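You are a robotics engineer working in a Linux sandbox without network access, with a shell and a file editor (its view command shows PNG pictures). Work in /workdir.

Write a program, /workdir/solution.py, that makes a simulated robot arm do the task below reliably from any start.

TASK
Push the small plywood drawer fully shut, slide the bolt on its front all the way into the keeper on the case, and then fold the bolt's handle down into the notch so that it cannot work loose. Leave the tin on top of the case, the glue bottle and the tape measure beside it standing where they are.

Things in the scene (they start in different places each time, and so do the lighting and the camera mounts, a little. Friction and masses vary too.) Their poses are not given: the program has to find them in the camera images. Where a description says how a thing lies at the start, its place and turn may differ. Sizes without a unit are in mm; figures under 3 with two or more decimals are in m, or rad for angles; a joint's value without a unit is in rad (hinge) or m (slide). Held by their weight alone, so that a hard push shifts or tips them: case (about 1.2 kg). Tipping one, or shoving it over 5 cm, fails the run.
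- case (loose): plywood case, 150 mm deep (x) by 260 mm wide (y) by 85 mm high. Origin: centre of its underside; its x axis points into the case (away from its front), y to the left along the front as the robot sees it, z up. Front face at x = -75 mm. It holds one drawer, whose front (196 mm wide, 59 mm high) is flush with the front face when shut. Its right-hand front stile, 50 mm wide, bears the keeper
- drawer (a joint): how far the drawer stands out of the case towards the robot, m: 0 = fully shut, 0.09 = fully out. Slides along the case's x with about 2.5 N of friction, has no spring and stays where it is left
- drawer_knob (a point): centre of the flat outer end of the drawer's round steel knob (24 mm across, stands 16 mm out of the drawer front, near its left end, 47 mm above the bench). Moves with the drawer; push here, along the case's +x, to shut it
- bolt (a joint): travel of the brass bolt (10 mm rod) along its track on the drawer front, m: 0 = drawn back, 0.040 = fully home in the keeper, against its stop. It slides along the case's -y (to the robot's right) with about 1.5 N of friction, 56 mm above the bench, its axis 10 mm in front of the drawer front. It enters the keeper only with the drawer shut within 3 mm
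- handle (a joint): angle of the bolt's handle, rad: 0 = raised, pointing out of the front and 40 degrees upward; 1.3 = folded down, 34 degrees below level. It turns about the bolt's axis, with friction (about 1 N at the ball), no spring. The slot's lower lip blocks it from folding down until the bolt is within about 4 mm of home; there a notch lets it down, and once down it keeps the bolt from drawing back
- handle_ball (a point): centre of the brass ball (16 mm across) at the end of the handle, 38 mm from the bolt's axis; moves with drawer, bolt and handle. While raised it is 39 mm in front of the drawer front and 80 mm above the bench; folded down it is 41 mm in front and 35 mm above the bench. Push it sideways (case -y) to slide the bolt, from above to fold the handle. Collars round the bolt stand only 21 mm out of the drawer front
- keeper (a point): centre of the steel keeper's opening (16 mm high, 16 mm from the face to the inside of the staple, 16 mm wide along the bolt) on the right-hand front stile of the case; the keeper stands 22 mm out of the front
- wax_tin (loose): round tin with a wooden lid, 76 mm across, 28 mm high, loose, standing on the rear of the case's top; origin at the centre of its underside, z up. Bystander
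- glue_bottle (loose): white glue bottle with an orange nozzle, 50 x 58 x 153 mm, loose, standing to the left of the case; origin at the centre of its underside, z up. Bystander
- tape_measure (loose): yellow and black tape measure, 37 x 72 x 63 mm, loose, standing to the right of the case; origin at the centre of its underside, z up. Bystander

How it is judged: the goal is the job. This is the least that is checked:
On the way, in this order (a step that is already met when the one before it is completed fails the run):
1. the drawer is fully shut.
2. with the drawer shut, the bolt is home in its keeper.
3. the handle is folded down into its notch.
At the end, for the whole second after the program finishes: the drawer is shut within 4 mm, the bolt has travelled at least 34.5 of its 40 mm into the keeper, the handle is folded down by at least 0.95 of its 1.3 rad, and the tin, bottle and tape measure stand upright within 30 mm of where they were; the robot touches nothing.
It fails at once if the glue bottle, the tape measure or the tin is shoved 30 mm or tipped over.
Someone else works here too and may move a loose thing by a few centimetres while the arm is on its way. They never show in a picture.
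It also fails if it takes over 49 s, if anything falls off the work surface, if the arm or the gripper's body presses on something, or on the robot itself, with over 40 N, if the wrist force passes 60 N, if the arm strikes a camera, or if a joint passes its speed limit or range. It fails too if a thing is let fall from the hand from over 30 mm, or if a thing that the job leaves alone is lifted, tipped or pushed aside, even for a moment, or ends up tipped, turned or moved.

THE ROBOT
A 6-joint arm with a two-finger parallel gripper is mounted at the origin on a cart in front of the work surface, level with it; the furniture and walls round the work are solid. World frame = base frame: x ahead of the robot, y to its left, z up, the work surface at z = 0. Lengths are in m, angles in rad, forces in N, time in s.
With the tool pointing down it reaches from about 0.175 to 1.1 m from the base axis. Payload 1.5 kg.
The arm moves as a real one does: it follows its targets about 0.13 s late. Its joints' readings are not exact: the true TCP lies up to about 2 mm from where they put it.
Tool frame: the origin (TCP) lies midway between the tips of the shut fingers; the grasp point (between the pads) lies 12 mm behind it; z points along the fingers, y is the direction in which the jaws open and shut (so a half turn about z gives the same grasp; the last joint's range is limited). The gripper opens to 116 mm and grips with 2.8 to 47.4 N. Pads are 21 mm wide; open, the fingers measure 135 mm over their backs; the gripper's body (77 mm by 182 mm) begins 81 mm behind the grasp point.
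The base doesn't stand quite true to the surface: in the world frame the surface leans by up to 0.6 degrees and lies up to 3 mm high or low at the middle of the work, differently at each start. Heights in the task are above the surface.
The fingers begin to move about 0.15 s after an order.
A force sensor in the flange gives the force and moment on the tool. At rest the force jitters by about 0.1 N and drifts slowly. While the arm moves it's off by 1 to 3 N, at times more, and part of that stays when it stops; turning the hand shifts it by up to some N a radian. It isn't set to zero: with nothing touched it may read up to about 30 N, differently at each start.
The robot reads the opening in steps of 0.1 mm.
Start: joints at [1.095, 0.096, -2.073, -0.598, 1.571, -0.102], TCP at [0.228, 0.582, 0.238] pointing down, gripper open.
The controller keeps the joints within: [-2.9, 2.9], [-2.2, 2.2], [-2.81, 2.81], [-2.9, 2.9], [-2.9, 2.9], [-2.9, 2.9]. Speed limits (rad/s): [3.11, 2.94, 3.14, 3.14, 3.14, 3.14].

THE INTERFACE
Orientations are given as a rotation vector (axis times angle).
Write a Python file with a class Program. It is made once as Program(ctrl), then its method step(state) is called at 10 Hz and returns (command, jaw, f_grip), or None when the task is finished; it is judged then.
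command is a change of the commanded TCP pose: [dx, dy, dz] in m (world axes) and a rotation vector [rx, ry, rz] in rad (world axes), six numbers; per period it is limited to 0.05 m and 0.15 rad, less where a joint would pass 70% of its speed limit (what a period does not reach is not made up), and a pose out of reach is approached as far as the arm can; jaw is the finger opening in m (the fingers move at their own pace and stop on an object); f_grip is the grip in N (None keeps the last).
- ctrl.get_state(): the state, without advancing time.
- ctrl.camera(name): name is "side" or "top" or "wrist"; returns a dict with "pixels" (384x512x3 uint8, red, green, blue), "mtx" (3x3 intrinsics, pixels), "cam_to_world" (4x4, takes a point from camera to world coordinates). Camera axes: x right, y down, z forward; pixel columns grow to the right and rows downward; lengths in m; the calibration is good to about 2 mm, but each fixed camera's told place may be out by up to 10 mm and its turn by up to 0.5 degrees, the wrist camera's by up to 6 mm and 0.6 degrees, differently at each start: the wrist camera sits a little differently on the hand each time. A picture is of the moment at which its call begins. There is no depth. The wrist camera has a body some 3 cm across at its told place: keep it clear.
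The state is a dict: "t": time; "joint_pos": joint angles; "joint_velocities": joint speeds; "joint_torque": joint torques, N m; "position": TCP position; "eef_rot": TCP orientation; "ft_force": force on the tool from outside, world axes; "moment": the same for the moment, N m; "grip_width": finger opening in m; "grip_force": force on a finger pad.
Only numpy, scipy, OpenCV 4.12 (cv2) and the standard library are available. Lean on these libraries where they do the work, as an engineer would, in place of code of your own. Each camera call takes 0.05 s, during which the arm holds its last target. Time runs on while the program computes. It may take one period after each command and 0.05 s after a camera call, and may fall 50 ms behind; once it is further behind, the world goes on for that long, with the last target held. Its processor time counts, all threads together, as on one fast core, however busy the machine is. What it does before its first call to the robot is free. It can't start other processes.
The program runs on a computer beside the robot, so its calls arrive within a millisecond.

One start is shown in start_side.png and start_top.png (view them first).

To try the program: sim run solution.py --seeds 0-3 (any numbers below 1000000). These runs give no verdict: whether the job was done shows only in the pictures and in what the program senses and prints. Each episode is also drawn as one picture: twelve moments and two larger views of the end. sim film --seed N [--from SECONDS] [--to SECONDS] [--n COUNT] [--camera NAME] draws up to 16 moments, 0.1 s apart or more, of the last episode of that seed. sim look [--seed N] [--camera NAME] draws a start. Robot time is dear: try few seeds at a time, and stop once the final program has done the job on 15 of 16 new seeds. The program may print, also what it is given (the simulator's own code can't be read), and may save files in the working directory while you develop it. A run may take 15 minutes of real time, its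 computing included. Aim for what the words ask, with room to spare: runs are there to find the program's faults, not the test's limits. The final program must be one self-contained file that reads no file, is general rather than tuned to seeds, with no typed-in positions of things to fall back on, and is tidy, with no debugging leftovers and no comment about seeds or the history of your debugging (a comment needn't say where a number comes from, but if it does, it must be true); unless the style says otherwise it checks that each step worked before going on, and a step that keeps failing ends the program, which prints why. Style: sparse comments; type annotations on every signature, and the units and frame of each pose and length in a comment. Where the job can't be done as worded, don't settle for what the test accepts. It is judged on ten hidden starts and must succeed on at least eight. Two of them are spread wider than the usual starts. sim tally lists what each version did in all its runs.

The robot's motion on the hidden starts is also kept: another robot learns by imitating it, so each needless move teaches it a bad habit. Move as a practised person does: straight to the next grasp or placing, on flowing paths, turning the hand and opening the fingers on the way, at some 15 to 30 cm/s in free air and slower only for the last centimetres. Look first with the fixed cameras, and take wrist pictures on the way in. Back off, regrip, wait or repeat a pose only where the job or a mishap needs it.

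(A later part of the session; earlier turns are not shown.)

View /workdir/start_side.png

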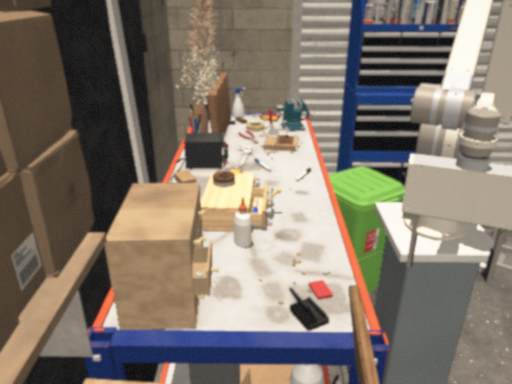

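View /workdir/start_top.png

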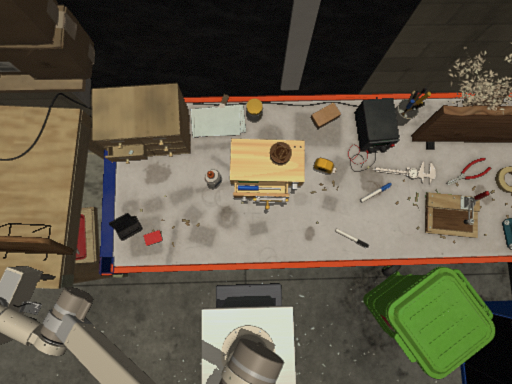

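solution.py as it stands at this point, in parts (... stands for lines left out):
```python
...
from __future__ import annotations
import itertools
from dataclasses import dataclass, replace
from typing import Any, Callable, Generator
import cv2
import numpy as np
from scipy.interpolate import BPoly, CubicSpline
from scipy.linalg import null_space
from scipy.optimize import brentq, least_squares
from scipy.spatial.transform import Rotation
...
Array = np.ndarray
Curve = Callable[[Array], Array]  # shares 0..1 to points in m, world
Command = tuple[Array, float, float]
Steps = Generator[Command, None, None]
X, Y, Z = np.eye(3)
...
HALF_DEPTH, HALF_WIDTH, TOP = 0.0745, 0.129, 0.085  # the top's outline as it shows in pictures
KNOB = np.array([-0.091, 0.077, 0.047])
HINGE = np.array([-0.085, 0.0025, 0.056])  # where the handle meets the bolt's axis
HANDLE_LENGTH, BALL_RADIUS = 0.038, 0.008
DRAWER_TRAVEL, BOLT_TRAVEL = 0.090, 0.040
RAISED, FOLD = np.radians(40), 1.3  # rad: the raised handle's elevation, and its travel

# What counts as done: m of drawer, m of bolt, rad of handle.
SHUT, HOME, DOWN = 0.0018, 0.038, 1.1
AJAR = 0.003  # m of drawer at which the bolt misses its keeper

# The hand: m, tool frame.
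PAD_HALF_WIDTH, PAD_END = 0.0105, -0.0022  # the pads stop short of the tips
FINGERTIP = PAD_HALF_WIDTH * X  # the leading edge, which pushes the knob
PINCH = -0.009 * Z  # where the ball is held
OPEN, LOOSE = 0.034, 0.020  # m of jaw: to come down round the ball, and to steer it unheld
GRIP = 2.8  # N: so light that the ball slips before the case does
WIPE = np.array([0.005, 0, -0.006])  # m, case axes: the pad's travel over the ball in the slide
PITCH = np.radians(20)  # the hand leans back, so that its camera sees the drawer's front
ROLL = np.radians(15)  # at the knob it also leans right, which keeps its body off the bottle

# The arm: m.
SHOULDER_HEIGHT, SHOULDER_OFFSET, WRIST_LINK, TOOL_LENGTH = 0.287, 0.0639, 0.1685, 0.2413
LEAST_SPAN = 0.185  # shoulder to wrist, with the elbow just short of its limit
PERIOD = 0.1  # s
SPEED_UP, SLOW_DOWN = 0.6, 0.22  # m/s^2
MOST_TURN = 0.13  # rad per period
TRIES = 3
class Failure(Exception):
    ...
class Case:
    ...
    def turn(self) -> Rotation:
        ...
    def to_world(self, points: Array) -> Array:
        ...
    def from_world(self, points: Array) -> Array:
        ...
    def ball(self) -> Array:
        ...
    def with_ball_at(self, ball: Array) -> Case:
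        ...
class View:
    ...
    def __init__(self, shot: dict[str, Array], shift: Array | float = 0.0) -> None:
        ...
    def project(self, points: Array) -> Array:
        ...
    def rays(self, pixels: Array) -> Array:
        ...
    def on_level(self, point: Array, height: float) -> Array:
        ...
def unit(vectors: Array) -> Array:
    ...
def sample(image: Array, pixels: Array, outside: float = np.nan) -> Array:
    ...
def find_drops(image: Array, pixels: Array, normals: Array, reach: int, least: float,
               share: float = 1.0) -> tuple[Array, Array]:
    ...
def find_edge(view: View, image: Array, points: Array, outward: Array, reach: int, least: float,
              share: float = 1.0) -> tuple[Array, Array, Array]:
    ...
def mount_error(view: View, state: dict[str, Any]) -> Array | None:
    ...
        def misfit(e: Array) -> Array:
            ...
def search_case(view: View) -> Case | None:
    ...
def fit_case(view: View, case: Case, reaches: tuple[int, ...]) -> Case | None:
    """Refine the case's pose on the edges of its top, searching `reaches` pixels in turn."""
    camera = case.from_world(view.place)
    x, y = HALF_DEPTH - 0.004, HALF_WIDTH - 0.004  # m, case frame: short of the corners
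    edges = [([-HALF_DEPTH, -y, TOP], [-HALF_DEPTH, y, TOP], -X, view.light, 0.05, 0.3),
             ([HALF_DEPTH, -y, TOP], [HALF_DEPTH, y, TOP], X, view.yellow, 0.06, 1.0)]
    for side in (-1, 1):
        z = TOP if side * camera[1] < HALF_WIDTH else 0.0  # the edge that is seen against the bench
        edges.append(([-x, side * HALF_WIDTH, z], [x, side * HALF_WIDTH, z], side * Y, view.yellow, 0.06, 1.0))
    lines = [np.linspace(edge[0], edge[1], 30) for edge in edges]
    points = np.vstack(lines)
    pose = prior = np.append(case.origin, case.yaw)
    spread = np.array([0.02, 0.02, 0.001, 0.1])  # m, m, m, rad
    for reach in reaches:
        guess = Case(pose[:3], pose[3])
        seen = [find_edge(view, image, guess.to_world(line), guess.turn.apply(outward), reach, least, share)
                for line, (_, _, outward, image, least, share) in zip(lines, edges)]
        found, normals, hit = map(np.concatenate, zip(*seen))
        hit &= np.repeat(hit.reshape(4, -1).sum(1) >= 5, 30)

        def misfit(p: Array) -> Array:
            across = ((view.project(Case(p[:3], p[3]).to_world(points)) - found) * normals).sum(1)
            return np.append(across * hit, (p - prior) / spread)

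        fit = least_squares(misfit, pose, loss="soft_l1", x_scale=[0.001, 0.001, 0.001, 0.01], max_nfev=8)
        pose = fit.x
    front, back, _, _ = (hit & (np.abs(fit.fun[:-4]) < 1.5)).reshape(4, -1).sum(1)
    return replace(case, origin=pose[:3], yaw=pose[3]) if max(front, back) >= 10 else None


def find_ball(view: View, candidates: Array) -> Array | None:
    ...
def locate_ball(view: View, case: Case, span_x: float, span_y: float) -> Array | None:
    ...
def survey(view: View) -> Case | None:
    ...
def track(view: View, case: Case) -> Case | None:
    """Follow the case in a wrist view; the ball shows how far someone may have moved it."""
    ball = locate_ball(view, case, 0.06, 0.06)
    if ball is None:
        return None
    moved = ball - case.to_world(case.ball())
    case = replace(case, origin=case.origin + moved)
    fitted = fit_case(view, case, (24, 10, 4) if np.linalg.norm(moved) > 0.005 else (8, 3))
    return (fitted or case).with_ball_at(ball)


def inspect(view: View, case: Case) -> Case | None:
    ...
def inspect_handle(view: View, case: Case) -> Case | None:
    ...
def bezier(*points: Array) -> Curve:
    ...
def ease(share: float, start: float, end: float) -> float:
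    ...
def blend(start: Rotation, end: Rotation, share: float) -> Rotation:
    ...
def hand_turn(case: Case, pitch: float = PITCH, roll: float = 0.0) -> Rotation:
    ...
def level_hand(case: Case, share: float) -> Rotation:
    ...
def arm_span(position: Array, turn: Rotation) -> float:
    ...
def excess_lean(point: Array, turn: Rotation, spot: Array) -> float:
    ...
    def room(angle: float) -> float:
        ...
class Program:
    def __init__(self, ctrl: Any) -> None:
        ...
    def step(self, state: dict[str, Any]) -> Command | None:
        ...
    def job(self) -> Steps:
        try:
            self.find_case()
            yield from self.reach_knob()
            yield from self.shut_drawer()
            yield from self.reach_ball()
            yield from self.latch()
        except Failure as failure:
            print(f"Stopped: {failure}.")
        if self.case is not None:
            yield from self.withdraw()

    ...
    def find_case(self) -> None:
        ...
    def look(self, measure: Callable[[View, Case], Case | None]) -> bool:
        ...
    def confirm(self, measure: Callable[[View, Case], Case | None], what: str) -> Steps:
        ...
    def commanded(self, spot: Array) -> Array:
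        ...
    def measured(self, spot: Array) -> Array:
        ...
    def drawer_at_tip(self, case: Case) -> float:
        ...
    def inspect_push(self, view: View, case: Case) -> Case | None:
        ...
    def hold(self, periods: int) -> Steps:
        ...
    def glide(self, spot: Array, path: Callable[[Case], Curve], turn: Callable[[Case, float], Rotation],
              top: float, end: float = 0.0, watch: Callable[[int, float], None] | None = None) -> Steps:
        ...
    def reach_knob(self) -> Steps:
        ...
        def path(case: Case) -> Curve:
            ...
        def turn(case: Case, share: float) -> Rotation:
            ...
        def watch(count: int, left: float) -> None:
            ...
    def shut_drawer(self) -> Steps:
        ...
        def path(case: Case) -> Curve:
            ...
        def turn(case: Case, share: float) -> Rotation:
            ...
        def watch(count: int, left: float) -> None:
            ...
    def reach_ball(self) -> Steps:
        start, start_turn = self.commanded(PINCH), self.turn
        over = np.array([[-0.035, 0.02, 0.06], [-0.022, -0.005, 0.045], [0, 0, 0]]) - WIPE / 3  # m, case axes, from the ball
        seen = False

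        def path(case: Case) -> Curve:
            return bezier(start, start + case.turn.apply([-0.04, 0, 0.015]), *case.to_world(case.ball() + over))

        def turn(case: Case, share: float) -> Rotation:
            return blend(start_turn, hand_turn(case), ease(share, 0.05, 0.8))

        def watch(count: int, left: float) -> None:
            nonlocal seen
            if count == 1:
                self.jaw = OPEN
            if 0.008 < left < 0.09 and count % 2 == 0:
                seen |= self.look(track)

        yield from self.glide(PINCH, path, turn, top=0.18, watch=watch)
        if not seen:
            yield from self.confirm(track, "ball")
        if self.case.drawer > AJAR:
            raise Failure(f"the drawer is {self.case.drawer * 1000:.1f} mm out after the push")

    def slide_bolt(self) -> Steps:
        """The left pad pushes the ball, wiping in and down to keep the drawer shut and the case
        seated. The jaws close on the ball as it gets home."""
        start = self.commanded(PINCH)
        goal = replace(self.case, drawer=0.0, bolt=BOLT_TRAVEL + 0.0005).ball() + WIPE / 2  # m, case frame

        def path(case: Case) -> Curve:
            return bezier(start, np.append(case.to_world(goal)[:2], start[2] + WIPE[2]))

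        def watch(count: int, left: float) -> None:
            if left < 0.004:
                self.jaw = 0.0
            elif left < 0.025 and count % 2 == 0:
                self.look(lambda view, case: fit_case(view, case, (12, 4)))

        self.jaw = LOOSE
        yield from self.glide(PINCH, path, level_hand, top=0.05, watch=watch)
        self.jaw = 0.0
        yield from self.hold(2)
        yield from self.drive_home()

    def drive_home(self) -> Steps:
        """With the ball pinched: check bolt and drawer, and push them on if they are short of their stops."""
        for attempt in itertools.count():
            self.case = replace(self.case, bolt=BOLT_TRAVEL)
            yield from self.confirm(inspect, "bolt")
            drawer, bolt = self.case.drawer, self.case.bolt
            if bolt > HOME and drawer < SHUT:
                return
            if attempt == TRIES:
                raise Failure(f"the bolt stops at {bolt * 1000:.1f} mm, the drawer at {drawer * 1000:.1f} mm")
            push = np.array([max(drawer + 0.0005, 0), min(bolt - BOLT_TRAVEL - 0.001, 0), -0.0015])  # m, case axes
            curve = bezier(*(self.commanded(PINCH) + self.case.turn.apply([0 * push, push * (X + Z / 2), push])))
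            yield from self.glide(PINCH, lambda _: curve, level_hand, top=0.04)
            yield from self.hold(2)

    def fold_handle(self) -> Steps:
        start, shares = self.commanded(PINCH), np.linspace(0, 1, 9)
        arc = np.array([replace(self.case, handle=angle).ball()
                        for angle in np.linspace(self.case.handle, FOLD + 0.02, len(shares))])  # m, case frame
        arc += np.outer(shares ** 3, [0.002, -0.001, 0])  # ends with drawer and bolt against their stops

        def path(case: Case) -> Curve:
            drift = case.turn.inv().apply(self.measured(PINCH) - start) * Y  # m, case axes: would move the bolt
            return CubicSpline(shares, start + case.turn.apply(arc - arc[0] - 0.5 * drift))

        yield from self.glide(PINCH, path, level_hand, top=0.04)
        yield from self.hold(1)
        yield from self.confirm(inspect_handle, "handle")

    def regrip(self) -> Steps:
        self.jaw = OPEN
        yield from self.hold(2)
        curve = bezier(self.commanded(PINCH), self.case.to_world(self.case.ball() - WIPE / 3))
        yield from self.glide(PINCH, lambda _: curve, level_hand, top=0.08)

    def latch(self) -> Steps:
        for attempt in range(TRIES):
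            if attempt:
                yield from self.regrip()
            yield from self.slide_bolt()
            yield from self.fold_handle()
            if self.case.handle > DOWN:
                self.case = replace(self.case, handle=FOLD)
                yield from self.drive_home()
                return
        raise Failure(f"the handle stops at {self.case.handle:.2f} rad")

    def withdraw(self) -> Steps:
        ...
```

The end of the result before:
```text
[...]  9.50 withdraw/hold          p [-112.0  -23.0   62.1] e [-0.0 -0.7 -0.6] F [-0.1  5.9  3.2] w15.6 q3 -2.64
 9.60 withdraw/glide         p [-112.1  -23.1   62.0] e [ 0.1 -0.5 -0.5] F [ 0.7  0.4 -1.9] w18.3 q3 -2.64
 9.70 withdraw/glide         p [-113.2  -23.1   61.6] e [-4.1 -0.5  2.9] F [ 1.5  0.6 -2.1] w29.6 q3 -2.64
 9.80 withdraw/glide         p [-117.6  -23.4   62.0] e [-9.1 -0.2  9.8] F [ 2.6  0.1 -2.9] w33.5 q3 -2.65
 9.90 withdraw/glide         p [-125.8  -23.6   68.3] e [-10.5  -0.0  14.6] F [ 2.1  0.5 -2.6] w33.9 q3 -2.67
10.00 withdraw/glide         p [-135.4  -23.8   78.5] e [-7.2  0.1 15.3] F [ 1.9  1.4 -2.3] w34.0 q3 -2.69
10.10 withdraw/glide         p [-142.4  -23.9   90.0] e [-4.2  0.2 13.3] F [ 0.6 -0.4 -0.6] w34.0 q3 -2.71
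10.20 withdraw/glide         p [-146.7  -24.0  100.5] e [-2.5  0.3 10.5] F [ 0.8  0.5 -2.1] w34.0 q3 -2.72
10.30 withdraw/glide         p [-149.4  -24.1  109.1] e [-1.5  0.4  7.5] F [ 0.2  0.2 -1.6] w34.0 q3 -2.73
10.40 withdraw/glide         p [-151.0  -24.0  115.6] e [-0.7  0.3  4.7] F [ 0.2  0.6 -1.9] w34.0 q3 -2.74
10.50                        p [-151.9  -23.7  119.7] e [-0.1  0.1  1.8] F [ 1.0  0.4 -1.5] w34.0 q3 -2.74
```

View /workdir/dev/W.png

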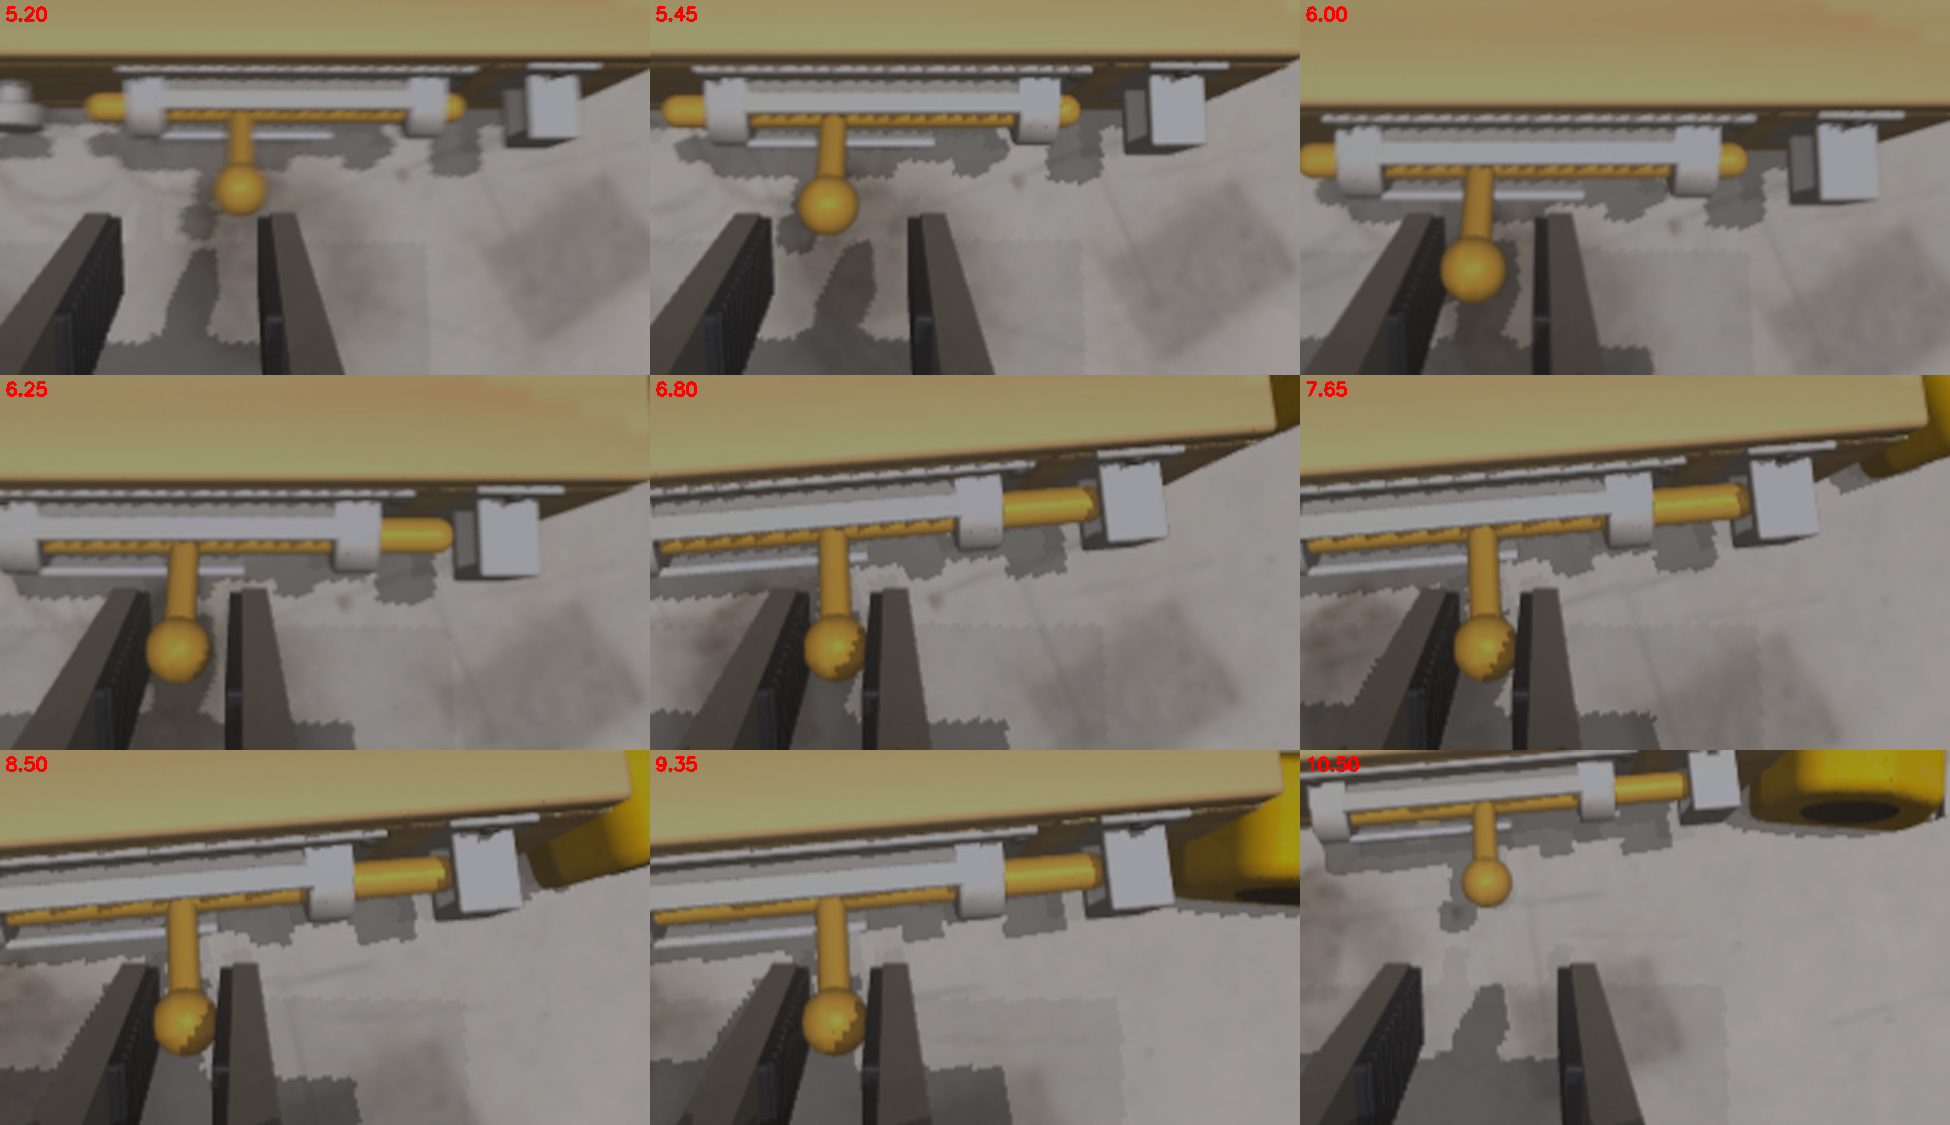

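```bash
cd /workdir; python3 - <<'E'
s=open('solution.py').read()
def rep(a,b):
    global s
    assert s.count(a)==1,a
    s=s.replace(a,b)
rep("WIPE = np.array([0.005, 0, -0.006])","WIPE = np.array([0.006, 0, -0.001])")
s=s.replace("- WIPE / 3","- WIPE / 2")
rep("PINCH = -0.009 * Z","PINCH = -0.010 * Z")
a=s.index("    def slide_bolt");b=s.index("    def fold_handle")
s=s[:a]+'''    def slide_bolt(self) -> Steps:
        """The left pad pushes the ball, wiping inward to keep the drawer shut, and the jaws close as it
        gets home. Pressing down would jam the handle on the slot's lip; lifting would unseat the case."""
        placed = self.case.origin

        def path(case: Case) -> Curve:
            return bezier(start, np.append(case.to_world(goal)[:2], start[2] + WIPE[2] * first))

        def watch(count: int, left: float) -> None:
            if left < 0.004:
                self.jaw = 0.0
            elif left < 0.025 and count % 2 == 0:
                self.look(lambda view, case: fit_case(view, case, (12, 4)))

        for attempt in range(TRIES):
            self.jaw, first = LOOSE, attempt == 0
            if not first:
                yield from self.hold(2)
            start = self.commanded(PINCH)
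            goal = self.case.from_world(start) + (WIPE if first else WIPE / 3)  # m, case frame
            goal[1] = HINGE[1] - BOLT_TRAVEL - 0.0005
            yield from self.glide(PINCH, path, level_hand, top=0.05, watch=watch)
            self.jaw = 0.0
            yield from self.hold(2)
            self.case = replace(self.case, bolt=BOLT_TRAVEL)
            yield from self.confirm(inspect, "bolt")
            if self.case.bolt > HOME:
                return
            if np.linalg.norm(self.case.origin - placed) > MOST_SHIFT:
                break
        raise Failure(f"the bolt sticks at {self.case.bolt * 1000:.1f} mm")

    def seat(self) -> Steps:
        """With the handle down: check bolt and drawer, and push them on if the fold drew them back."""
        self.case = replace(self.case, handle=FOLD)
        for attempt in itertools.count():
            yield from self.confirm(inspect, "bolt")
            drawer, bolt = self.case.drawer, self.case.bolt
            if bolt > HOME and drawer < SHUT:
                return
            if attempt == TRIES:
                raise Failure(f"the bolt ends at {bolt * 1000:.1f} mm, the drawer at {drawer * 1000:.1f} mm")
            push = [max(drawer, 0), min(bolt - BOLT_TRAVEL - 0.0005, 0), -0.0005]  # m, case axes
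            curve = bezier(self.commanded(PINCH), self.commanded(PINCH) + self.case.turn.apply(push))
            yield from self.glide(PINCH, lambda _: curve, level_hand, top=0.04)
            yield from self.hold(2)

'''+s[b:]
rep("""                self.case = replace(self.case, handle=FOLD)
                yield from self.drive_home()
""","""                yield from self.seat()
""")
rep("AJAR = 0.003  # m of drawer at which the bolt misses its keeper\n","AJAR = 0.003  # m of drawer at which the bolt misses its keeper\nMOST_SHIFT = 0.012  # m that a sticking bolt may drag the case\n")
open('solution.py','w').write(s)
E
cat solution.py dev/logger.py > dev/try.py; sim run dev/try.py --seeds 15,5,6,19-23 | grep -v -e drawn -e printed; python3 dev/sum.py 8; sim tally | tail -2
```

View /workdir/dev/W.png

```text
seed 15: ran (10.85 s)
  peaks (forces smoothed over 0.04 s; joint_speed as a share of its limit): {'wrist_N': 7.28, 'joint_speed': 0.43}
    log 33830534
seed 5: ran (11.3 s)
  peaks (forces smoothed over 0.04 s; joint_speed as a share of its limit): {'wrist_N': 5.53, 'joint_speed': 0.31}
    log 33530388
seed 6: ran (11.5 s)
  peaks (forces smoothed over 0.04 s; joint_speed as a share of its limit): {'wrist_N': 6.22, 'joint_speed': 0.26}
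    log 35100470
seed 19: ran (11.35 s)
  peaks (forces smoothed over 0.04 s; joint_speed as a share of its limit): {'wrist_N': 8.9, 'joint_speed': 0.29}
    log 33410407
seed 20: ran (11.6 s)
  peaks (forces smoothed over 0.04 s; joint_speed as a share of its limit): {'wrist_N': 4.7, 'joint_speed': 0.32}
    log 35690116
seed 21: ran (11.05 s)
  peaks (forces smoothed over 0.04 s; joint_speed as a share of its limit): {'wrist_N': 5.91, 'joint_speed': 0.33}
    log 37010308
seed 22: ran (11.4 s)
  peaks (forces smoothed over 0.04 s; joint_speed as a share of its limit): {'wrist_N': 6.97, 'joint_speed': 0.32}
    log 36400321
seed 23: ran (11.5 s)
  peaks (forces smoothed over 0.04 s; joint_speed as a share of its limit): {'wrist_N': 7.87, 'joint_speed': 0.35}
    log 33650214
8 run
35100470 T10.2 top [ 660.0 -173.5] -24 d35 wrist-top [-3.4  3.3] -0.7 | push yaw -0.3 d0.1 | ball z1.6 d-0.7 b2.7 | d-0.2 b40.0 h1.30 | latch shift [ 0.6 -0.6] -0.1 end ball [-115.8  -37.5] q3 -2.58 tpush 3.5 10
33530388 T9.9 top [651.3 -38.0] 6 d45 wrist-top [-2.5 -3.7] -0.7 | push yaw -0.0 d-0.8 | ball z-0.9 d-0.5 b6.3 | d0.3 b40.9 h1.30 | latch shift [ 3.7 -3.3] 2.1 end ball [-116.0  -37.7] q3 -2.75 tpush 3.3 10
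33830534 T9.5 top [ 599.2   31.7] -22 d45 wrist-top [-7.7 -9.1] -1.3 | push yaw 0.4 d-1.1 | ball z-4.4 d-0.1 b3.7 | d0.1 b39.2 h1.30 | latch shift [ 0.7 -0.0] 0.3 end ball [-116.0  -36.8] q3 -2.69 tpush 2.9 10
33410407 T10.0 top [ 670.1   37.1] 2 d48 wrist-top [-10.0 -16.0] -1.6 | push yaw 0.1 d-0.5 | ball z1.6 d-0.8 b5.6 | d-0.7 b40.8 h1.30 | latch shift [ 0.8 -1.5] 0.5 end ball [-115.4  -37.9] q3 -2.68 tpush 3.0 10
37010308 T9.7 top [ 634.6   24.2] -11 d40 wrist-top [-11.1 -10.1] -0.2 | push yaw -0.7 d0.1 | ball z1.9 d-0.9 b1.3 | d-0.1 b39.4 h1.30 | latch shift [ 2.0 -0.8] 0.5 end ball [-115.8  -37.1] q3 -2.68 tpush 3.0 10
35690116 T10.2 top [601.1 -21.8] 7 d60 wrist-top [-0.3  7.0] -0.3 | push yaw -0.4 d0.2 | ball z0.9 d-0.2 b0.3 | d0.4 b39.6 h1.30 | latch shift [ 4.2 -3.1] 2.3 end ball [-116.1  -36.6] q3 -2.76 tpush 3.0 10
36400321 T10.1 top [619.9 -51.4] 6 d48 wrist-top [-1.4  1.6] 0.2 | push yaw -0.3 d-0.9 | ball z-0.6 d-0.8 b1.0 | d0.0 b39.8 h1.30 | latch shift [ 1.9 -0.8] 0.8 end ball [-115.8  -37.0] q3 -2.76 tpush 3.2 10
33650214 T10.2 top [ 606.9 -125.0] -23 d53 wrist-top [-3.6  6.2] -0.2 | push yaw -0.3 d0.4 | ball z3.4 d-0.8 b6.8 | d-1.0 b40.0 h1.30 | latch shift [-0.1 -0.7] 0.3 end ball [-115.3  -37.3] q3 -2.73 tpush 3.2 10
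version 9, dev/try.py: 8 runs, on seeds 5-6,15,19-23; peak wrist force 9 N, highest fall 0 mm, largest shift of a thing to be left alone 7 mm
The program as it stands hasn't run.
```

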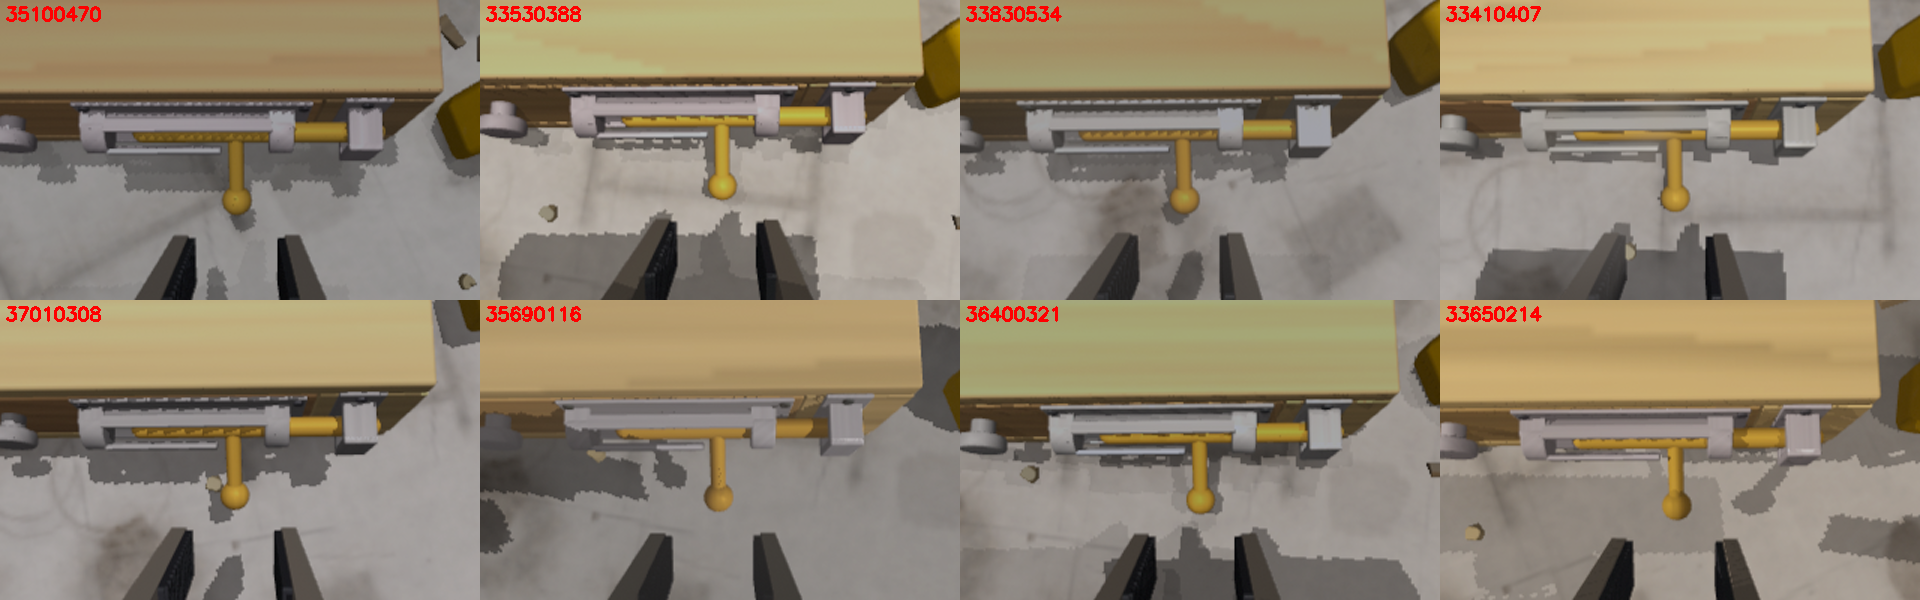

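```bash
cd /workdir; cat > dev/dist.py <<'E'
import pickle,glob,sys,cv2,numpy as np
sys.path.insert(0,'/workdir')
from solution import *
np.set_printoptions(precision=1,suppress=True)
I=[]
for f in sorted(glob.glob('dev/log_*')):
    d=pickle.load(open(f,'rb'));T=[p for p in d['pics'] if p[0]=='top']
    a,b=(t[2]['pixels'][90:260,170:370] for t in T[:2])
    I.append(cv2.putText(np.clip(cv2.absdiff(a,b)*2.+a*.3,0,255).astype(np.uint8)[...,::-1].copy(),f[8:16]+' %.1f'%T[1][1]['t'],(2,12),0,.4,(0,0,255)))
    C=[(r['ph'],Case(*r['case'])) for r in d['rows']];tin=lambda c:c.to_world(np.array([.035,0,.085]))[:2]*1e3
    i0=next(i for i,(p,c) in enumerate(C) if p.startswith('latch')) if any(p.startswith('latch') for p,c in C) else 0
    i1=next((i for i,(p,c) in enumerate(C) if 'fold' in p),0)
    rel=lambda i,j:np.r_[C[i][1].turn.inv().apply(C[j][1].origin-C[i][1].origin)[:2]*1e3,np.degrees(C[j][1].yaw-C[i][1].yaw)]
    print(f[8:16],len(T),'slide',rel(i0,i1),'fold',rel(i1,-1))
while len(I)%6:I.append(I[0]*0)
cv2.imwrite('dev/W.png',cv2.resize(np.vstack([np.hstack(I[i:i+6]) for i in range(0,len(I),6)]),None,fx=1.5,fy=1.5))
E
python3 dev/dist.py
```

View /workdir/dev/W.png

```text
31910414 2 slide [ 0.2  0.1 -0.1] fold [ 1.2 -0.7  0.8]
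32790224 2 slide [ 0.4 -0.1 -0. ] fold [ 1.3 -1.2  0.8]
32830274 2 slide [ 0.4 -0.  -0. ] fold [ 2.5 -1.3  1. ]
32850239 2 slide [0.2 0.1 0.2] fold [ 1.1 -0.2  0.4]
33170260 2 slide [0.5 0.2 0.1] fold [ 1.7 -0.5  0.5]
33410407 2 slide [ 0.   0.2 -0. ] fold [ 0.3 -0.6  0.6]
33530388 2 slide [ 1.6 -2.7  1.7] fold [ 1.2 -0.6  0.6]
33650214 2 slide [ 0.7  0.3 -0. ] fold [-0.4 -0.5  0.3]
33830534 2 slide [0.  1.3 0.1] fold [ 0.8 -0.6  0. ]
33870211 2 slide [0.7 0.6 0.3] fold [ 0.6 -0.6  0.5]
34370431 2 slide [ 1.3 -1.1  1.2] fold [ 1.  -0.3  0.6]
34460244 2 slide [0.3 0.6 0.2] fold [-0.2 -0.6  0.5]
34710375 2 slide [ 0.5 -0.4  0.1] fold [ 0.2 -0.2 -0.1]
35030282 2 slide [ 0.3 -0.3  0.1] fold [-0.1 -0.  -0.1]
35040280 2 slide [ 0.5  0.3 -0. ] fold [ 1.6 -0.8  0.9]
35100470 2 slide [ 0.3 -0.1 -0. ] fold [ 0.  -0.1 -0. ]
35690116 2 slide [ 2.1 -2.6  1.5] fold [ 1.6 -1.1  0.8]
35750383 2 slide [ 0.1 -0.3  0.1] fold [-0.3 -0.2 -0.1]
36400321 2 slide [0.3 0.2 0. ] fold [ 0.8 -0.9  0.8]
36680432 2 slide [0.4 0.4 0. ] fold [ 1.4 -0.4  0.6]
36740239 2 slide [ 0.2  0.1 -0. ] fold [ 0.6 -0.6  0.4]
36770232 3 slide [ 0.3 -0.3  0.2] fold [0. 0. 0.]
37010308 2 slide [0.4 0.2 0.1] fold [ 0.8 -0.2  0.3]
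```

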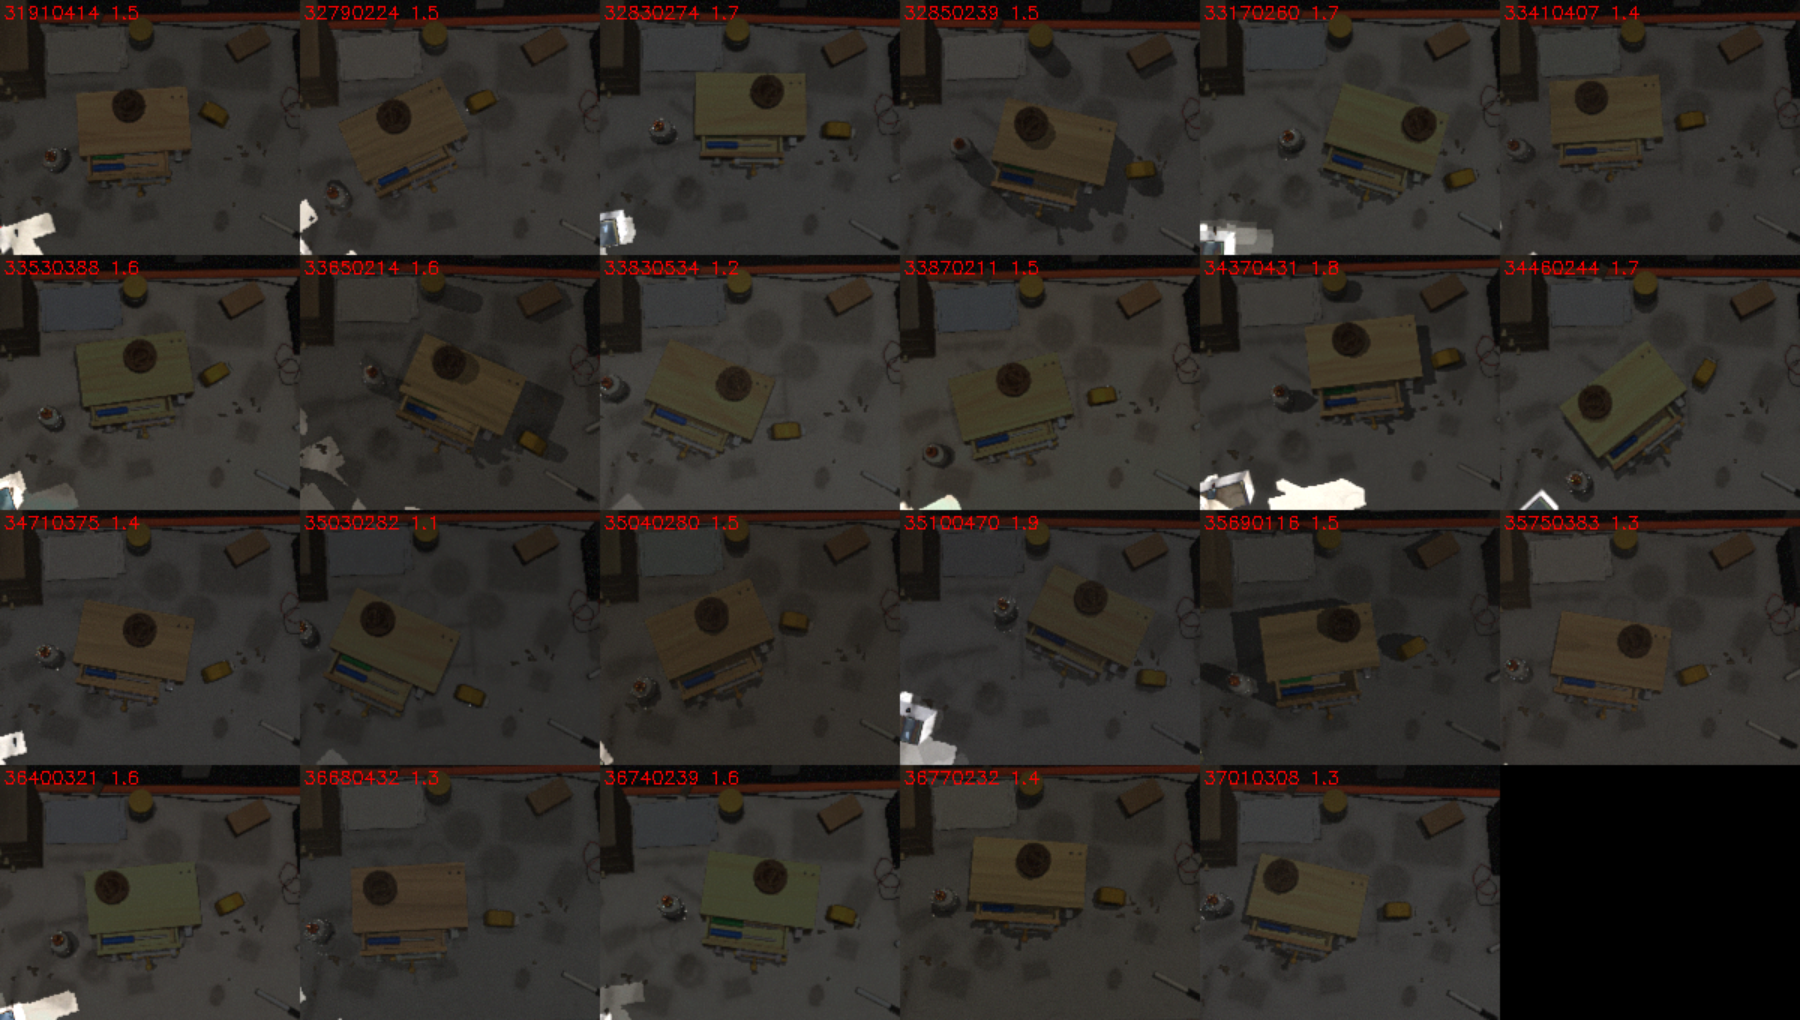

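```bash
cd /workdir; cat > dev/jump.py <<'E'
import pickle,glob,sys,time,numpy as np
sys.path.insert(0,'/workdir')
from solution import *
np.set_printoptions(precision=1,suppress=True)
rng=np.random.default_rng(0);res={};tm=[]
for f in sorted(glob.glob('dev/log_*')):
    d=pickle.load(open(f,'rb'));F=[];last=0
    for r in d['rows']:
        for n,s,p in d['pics'][last:r['npic']]:
            if n=='wrist' and s['t']>1 and (r['ph'].startswith('reach_')) and r['ph']==prev: F.append((r['ph'][:10],View(p,Rotation.from_rotvec(s['eef_rot']).apply(d['mount'])),Case(*r['case']),s['t']))
        last=r['npic'];prev=r['ph']
    for i,(ph,v,c,t) in enumerate(F):
        ref=track(v,c)
        if ref is None: res.setdefault(ph+' unseen',[]).append(1);continue
        for _ in range(3):
            a=rng.uniform(0,6.3);k=replace(ref,origin=ref.origin+rng.uniform(.02,.045)*np.array([np.cos(a),np.sin(a),0]),yaw=ref.yaw+rng.uniform(-.17,.17))
            t0=time.time();k1=track(v,k);tm.append(time.time()-t0);k2=k1 and track(v,k1)
            def err(k): return np.nan if k is None else np.linalg.norm(k.to_world(KNOB-k.drawer*X)-ref.to_world(KNOB-ref.drawer*X))*1e3
            e=(err(k1),err(k2),np.nan if k2 is None else abs(k2.drawer-ref.drawer)*1e3);res.setdefault(ph,[]).append(e)
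            if not max(e[1:])<4: print(f[8:16],ph,'%.2f'%t,np.array(e),k2 and np.degrees(k2.yaw-ref.yaw).round(1))
for k,v in res.items():
    v=np.array(v);print(k,len(v),(v<3).mean(0)*100)
print(max(tm),np.mean(tm))
E
python3 dev/jump.py | tail -70
```

```text
31910414 reach_knob 2.30 [28.8 28.8  0. ] 0.0
31910414 reach_knob 2.55 [27.3 27.4  0. ] 0.0
31910414 reach_knob 2.55 [28.7 28.7  0. ] -0.0
31910414 reach_knob 2.80 [20.9 21.   0.1] -0.1
31910414 reach_knob 2.80 [10.9 10.9  0.1] -0.0
32790224 reach_knob 2.55 [25.7 25.7  0. ] 0.1
32790224 reach_knob 2.55 [nan nan nan] None
32830274 reach_knob 3.00 [17.4 17.4  0.1] -0.1
32850239 reach_knob 2.55 [27.6 27.5  0. ] 0.0
32850239 reach_knob 2.80 [24.5 24.6  0. ] -0.0
33170260 reach_knob 3.00 [23.8 23.8  0. ] -0.0
33170260 reach_knob 3.25 [18.7 18.7  0. ] -0.0
33170260 reach_knob 3.25 [9.8 9.8 0.1] -0.0
33650214 reach_knob 3.00 [19.9 20.   0.1] 0.1
33870211 reach_knob 2.55 [25.4 25.4  0. ] 0.0
33870211 reach_knob 2.55 [25.6 25.7  0. ] 0.0
33870211 reach_knob 2.80 [15.9 15.9  0. ] 0.0
34370431 reach_knob 3.00 [20.6 20.6  0. ] 0.0
34370431 reach_knob 3.25 [12.1 12.1  0.1] -0.0
34460244 reach_knob 3.00 [25.8 25.8  0. ] 0.0
35030282 reach_knob 2.65 [25.8 25.8  0.1] 0.1
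35040280 reach_knob 2.80 [13.4 13.4  0. ] -8.9
35040280 reach_knob 2.80 [9.3 9.3 0. ] -0.0
35690116 reach_knob 2.55 [17.1 17.2  0. ] -0.0
35690116 reach_knob 2.80 [25.6 25.8  0.6] -0.5
35690116 reach_knob 2.80 [4.8 4.7 0. ] -3.4
35690116 reach_knob 2.80 [6.5 6.4 0. ] -4.7
36400321 reach_knob 2.80 [19.7 19.7  0. ] 0.0
36400321 reach_knob 3.05 [10.3 10.3  0. ] -0.0
36680432 reach_knob 2.35 [21.3 26.1  0. ] -0.0
36740239 reach_knob 3.00 [23.4 24.   0.1] 0.1
36740239 reach_knob 3.00 [28.7 28.8  0.3] -0.2
36740239 reach_knob 3.00 [16.5 16.5  0. ] -0.0
36770232 reach_knob 2.85 [24.9 24.9  0. ] 0.0
36770232 reach_knob 3.65 [25.4 25.4  0. ] 0.0
37010308 reach_knob 1.85 [10.9 10.9  2.4] 5.9
reach_knob 309 [88.  88.  99.7]
reach_ball 234 [100. 100. 100.]
reach_knob unseen 2 100.0
0.020750761032104492 0.017113788790904794
```

```bash
cd /workdir; python3 - <<'E'
s=open('solution.py').read()
def rep(a,b):
    global s
    assert s.count(a)==1,a
    s=s.replace(a,b)
rep("""    pose = prior = np.append(case.origin, case.yaw)
""","""    pose = np.append(case.origin, case.yaw)
    ball = case.ball()
    prior = np.append(case.to_world(ball), case.yaw)  # where no edge says otherwise, the ball stays put
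""")
rep("""            across = ((view.project(Case(p[:3], p[3]).to_world(points)) - found) * normals).sum(1)
            return np.append(across * hit, (p - prior) / spread)
""","""            trial = Case(p[:3], p[3])
            across = ((view.project(trial.to_world(points)) - found) * normals).sum(1)
            return np.append(across * hit, (np.append(trial.to_world(ball), p[3]) - prior) / spread)
""")
rep("locate_ball(view, case, 0.06, 0.06)","locate_ball(view, case, 0.07, 0.07)")
open('solution.py','w').write(s)
E
python3 dev/jump.py | tail -30
```

```text
35040280 reach_knob 2.80 [13.4 13.4  0. ] -8.9
35690116 reach_knob 2.80 [6.5 6.4 0. ] -4.7
37010308 reach_knob 1.85 [10.8 10.8  0. ] 7.6
reach_knob 309 [ 98.7  99.  100. ]
reach_ball 234 [ 99.6  99.6 100. ]
reach_knob unseen 2 100.0
0.02962040901184082 0.021445967215859427
```

```bash
cd /workdir; python3 - <<'E'
s=open('solution.py').read()
def rep(a,b):
    global s
    assert s.count(a)==1,a
    s=s.replace(a,b)
rep("""    fitted = fit_case(view, case, (24, 10, 4) if np.linalg.norm(moved) > 0.005 else (8, 3))
    return (fitted or case).with_ball_at(ball)
""","""    fitted = fit_case(view, case, (8, 3)) if np.linalg.norm(moved) < 0.005 else None
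    return (fitted or fit_case(view, case, (24, 10, 4)) or case).with_ball_at(ball)
""")
rep("""            yield from self.reach_knob()
            yield from self.shut_drawer()
            yield from self.reach_ball()
""","""            yield from self.close_up()
""")
rep("""        if self.case.drawer > AJAR:
            raise Failure(f"the drawer is {self.case.drawer * 1000:.1f} mm out after the push")
""",'''
    def close_up(self) -> Steps:
        """Shut the drawer, ending with the fingers either side of the ball."""
        for attempt in range(TRIES):
            if attempt:
                yield from self.withdraw()
            yield from self.reach_knob()
            yield from self.shut_drawer()
            yield from self.reach_ball()
            if self.case.drawer < AJAR:
                return
        raise Failure(f"the drawer is {self.case.drawer * 1000:.1f} mm out after the push")
''')
open('solution.py','w').write(s)
E
cat > dev/fault_move.py <<'E'

_survey=survey
def survey(view):
    c=_survey(view)
    if c is None: return c
    a=view.place[0]*1000
    print('fake move dir',round(a%6.283,2))
    return replace(c,origin=c.origin+0.04*np.array([np.cos(a),np.sin(a),0]),yaw=c.yaw+0.14*np.sign(np.sin(3*a)))
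E
cat > dev/fault_steps.py <<'E'

_Q=Program
class Program(_Q):
    n=[0,0,0]
    def shut_drawer(s):
        global KNOB,SHUT
        s.n[0]+=1;k,h=KNOB,SHUT
        if s.n[0]==1: KNOB=KNOB-0.009*X;SHUT=0.02
        yield from super().shut_drawer()
        KNOB,SHUT=k,h
    def glide(s,spot,path,turn,top,end=0.,watch=None):
        if top==0.05:
            s.n[1]+=1
            if s.n[1]==1:
                p=path;path=lambda c:(lambda u:p(c)(0.6*np.asarray(u)))
        yield from super().glide(spot,path,turn,top,end,watch)
    def fold_handle(s):
        s.n[2]+=1
        if s.n[2]==1:
            g=s.glide;s.glide=lambda spot,p,turn,top:g(spot,lambda c:(lambda u:p(c)(0.5*np.asarray(u))),turn,top)
        yield from super().fold_handle()
        s.__dict__.pop('glide',None)
E
cat solution.py dev/fault_move.py dev/logger.py > dev/try.py; sim run dev/try.py --seeds 24-27 | grep -v -e drawn -e printed;cat solution.py dev/fault_steps.py dev/logger.py > dev/try.py; sim run dev/try.py --seeds 28 | grep -v -e printed;  python3 dev/sum.py 5; sim tally | tail -3
```

View /workdir/dev/W.png

```text
seed 24: ran (6.4 s)
  peaks (forces smoothed over 0.04 s; joint_speed as a share of its limit): {'wrist_N': 1.4, 'joint_speed': 0.29}
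    fake move dir 1.17
    fake move dir 1.17
    fake move dir 1.17
    Stopped: the wrist camera does not show the case.
    log 34670351
seed 25: ran (12.2 s)
  peaks (forces smoothed over 0.04 s; joint_speed as a share of its limit): {'wrist_N': 6.2, 'joint_speed': 0.34}
    fake move dir 4.37
    fake move dir 4.37
    log 34990109
seed 26: ran (12.45 s)
  peaks (forces smoothed over 0.04 s; joint_speed as a share of its limit): {'wrist_N': 7.95, 'joint_speed': 0.34}
    fake move dir 3.21
    fake move dir 3.21
    log 33620443
seed 27: ran (11.6 s)
  peaks (forces smoothed over 0.04 s; joint_speed as a share of its limit): {'wrist_N': 6.21, 'joint_speed': 0.32}
    fake move dir 0.42
    fake move dir 0.42
    log 33970364
4 run
seed 28: ran (16.15 s)
  peaks (forces smoothed over 0.04 s; joint_speed as a share of its limit): {'wrist_N': 4.57, 'joint_speed': 0.48}
    Stopped: the bolt sticks at 27.2 mm.
    log 32040284
seed 28 drawn, picture: /workdir/pics/film_57_28.png
1 run
34670351 T5.0 top [654.2 -14.4] 3 d35 wrist-top [-0.0 -0.0] 0.0 | push yaw 0.0 d35.0 | ball z0.0 d35.0 b5.0 | d35.0 b5.0 h0.00 | latch shift [ 0.0  0.0] 0.0 end ball None q3 -2.75 tpush 5.0 2
33970364 T10.2 top [ 638.2   17.2] 15 d58 wrist-top [-41.6 -15.2] -8.5 | push yaw 0.0 d-0.0 | ball z3.3 d-0.7 b3.0 | d-0.0 b40.6 h1.30 | latch shift [ 2.2 -1.1] 0.8 end ball [-115.7  -37.1] q3 -2.76 tpush 10.2 10
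34990109 T10.8 top [ 598.6 -152.0] 12 d50 wrist-top [ 23.5  37.2] -8.5 | push yaw 0.0 d1.0 | ball z1.2 d-0.2 b8.6 | d1.0 b40.1 h1.30 | latch shift [ 2.8 -0.4] 0.4 end ball [-117.1  -37.4] q3 -2.76 tpush 10.8 10
33620443 T11.1 top [ 621.1 -141.6] 0 d50 wrist-top [51.8 -6.0] 8.1 | push yaw 0.0 d0.3 | ball z-3.4 d-0.5 b9.3 | d0.3 b40.3 h1.30 | latch shift [ 1.7 -0.7] 0.6 end ball [-116.1  -37.5] q3 -2.76 tpush 11.1 10
32040284 T14.8 top [556.7 -12.5] -30 d40 wrist-top [ -5.7 -27.2] 7.8 | push yaw 0.0 d1.1 | ball z4.3 d0.3 b6.2 | d1.1 b27.2 h0.00 | latch shift [ -4.7 -14.9] 9.4 end ball [-112.0  -22.1] q3 -2.76 tpush 14.8 18
version 10, dev/try.py: 4 runs, on seeds 24-27; peak wrist force 8 N, highest fall 0 mm, largest shift of a thing to be left alone 4 mm
version 11, dev/try.py: 1 runs, on seeds 28; peak wrist force 5 N, highest fall 0 mm, largest shift of a thing to be left alone 13 mm
The program as it stands hasn't run.
```

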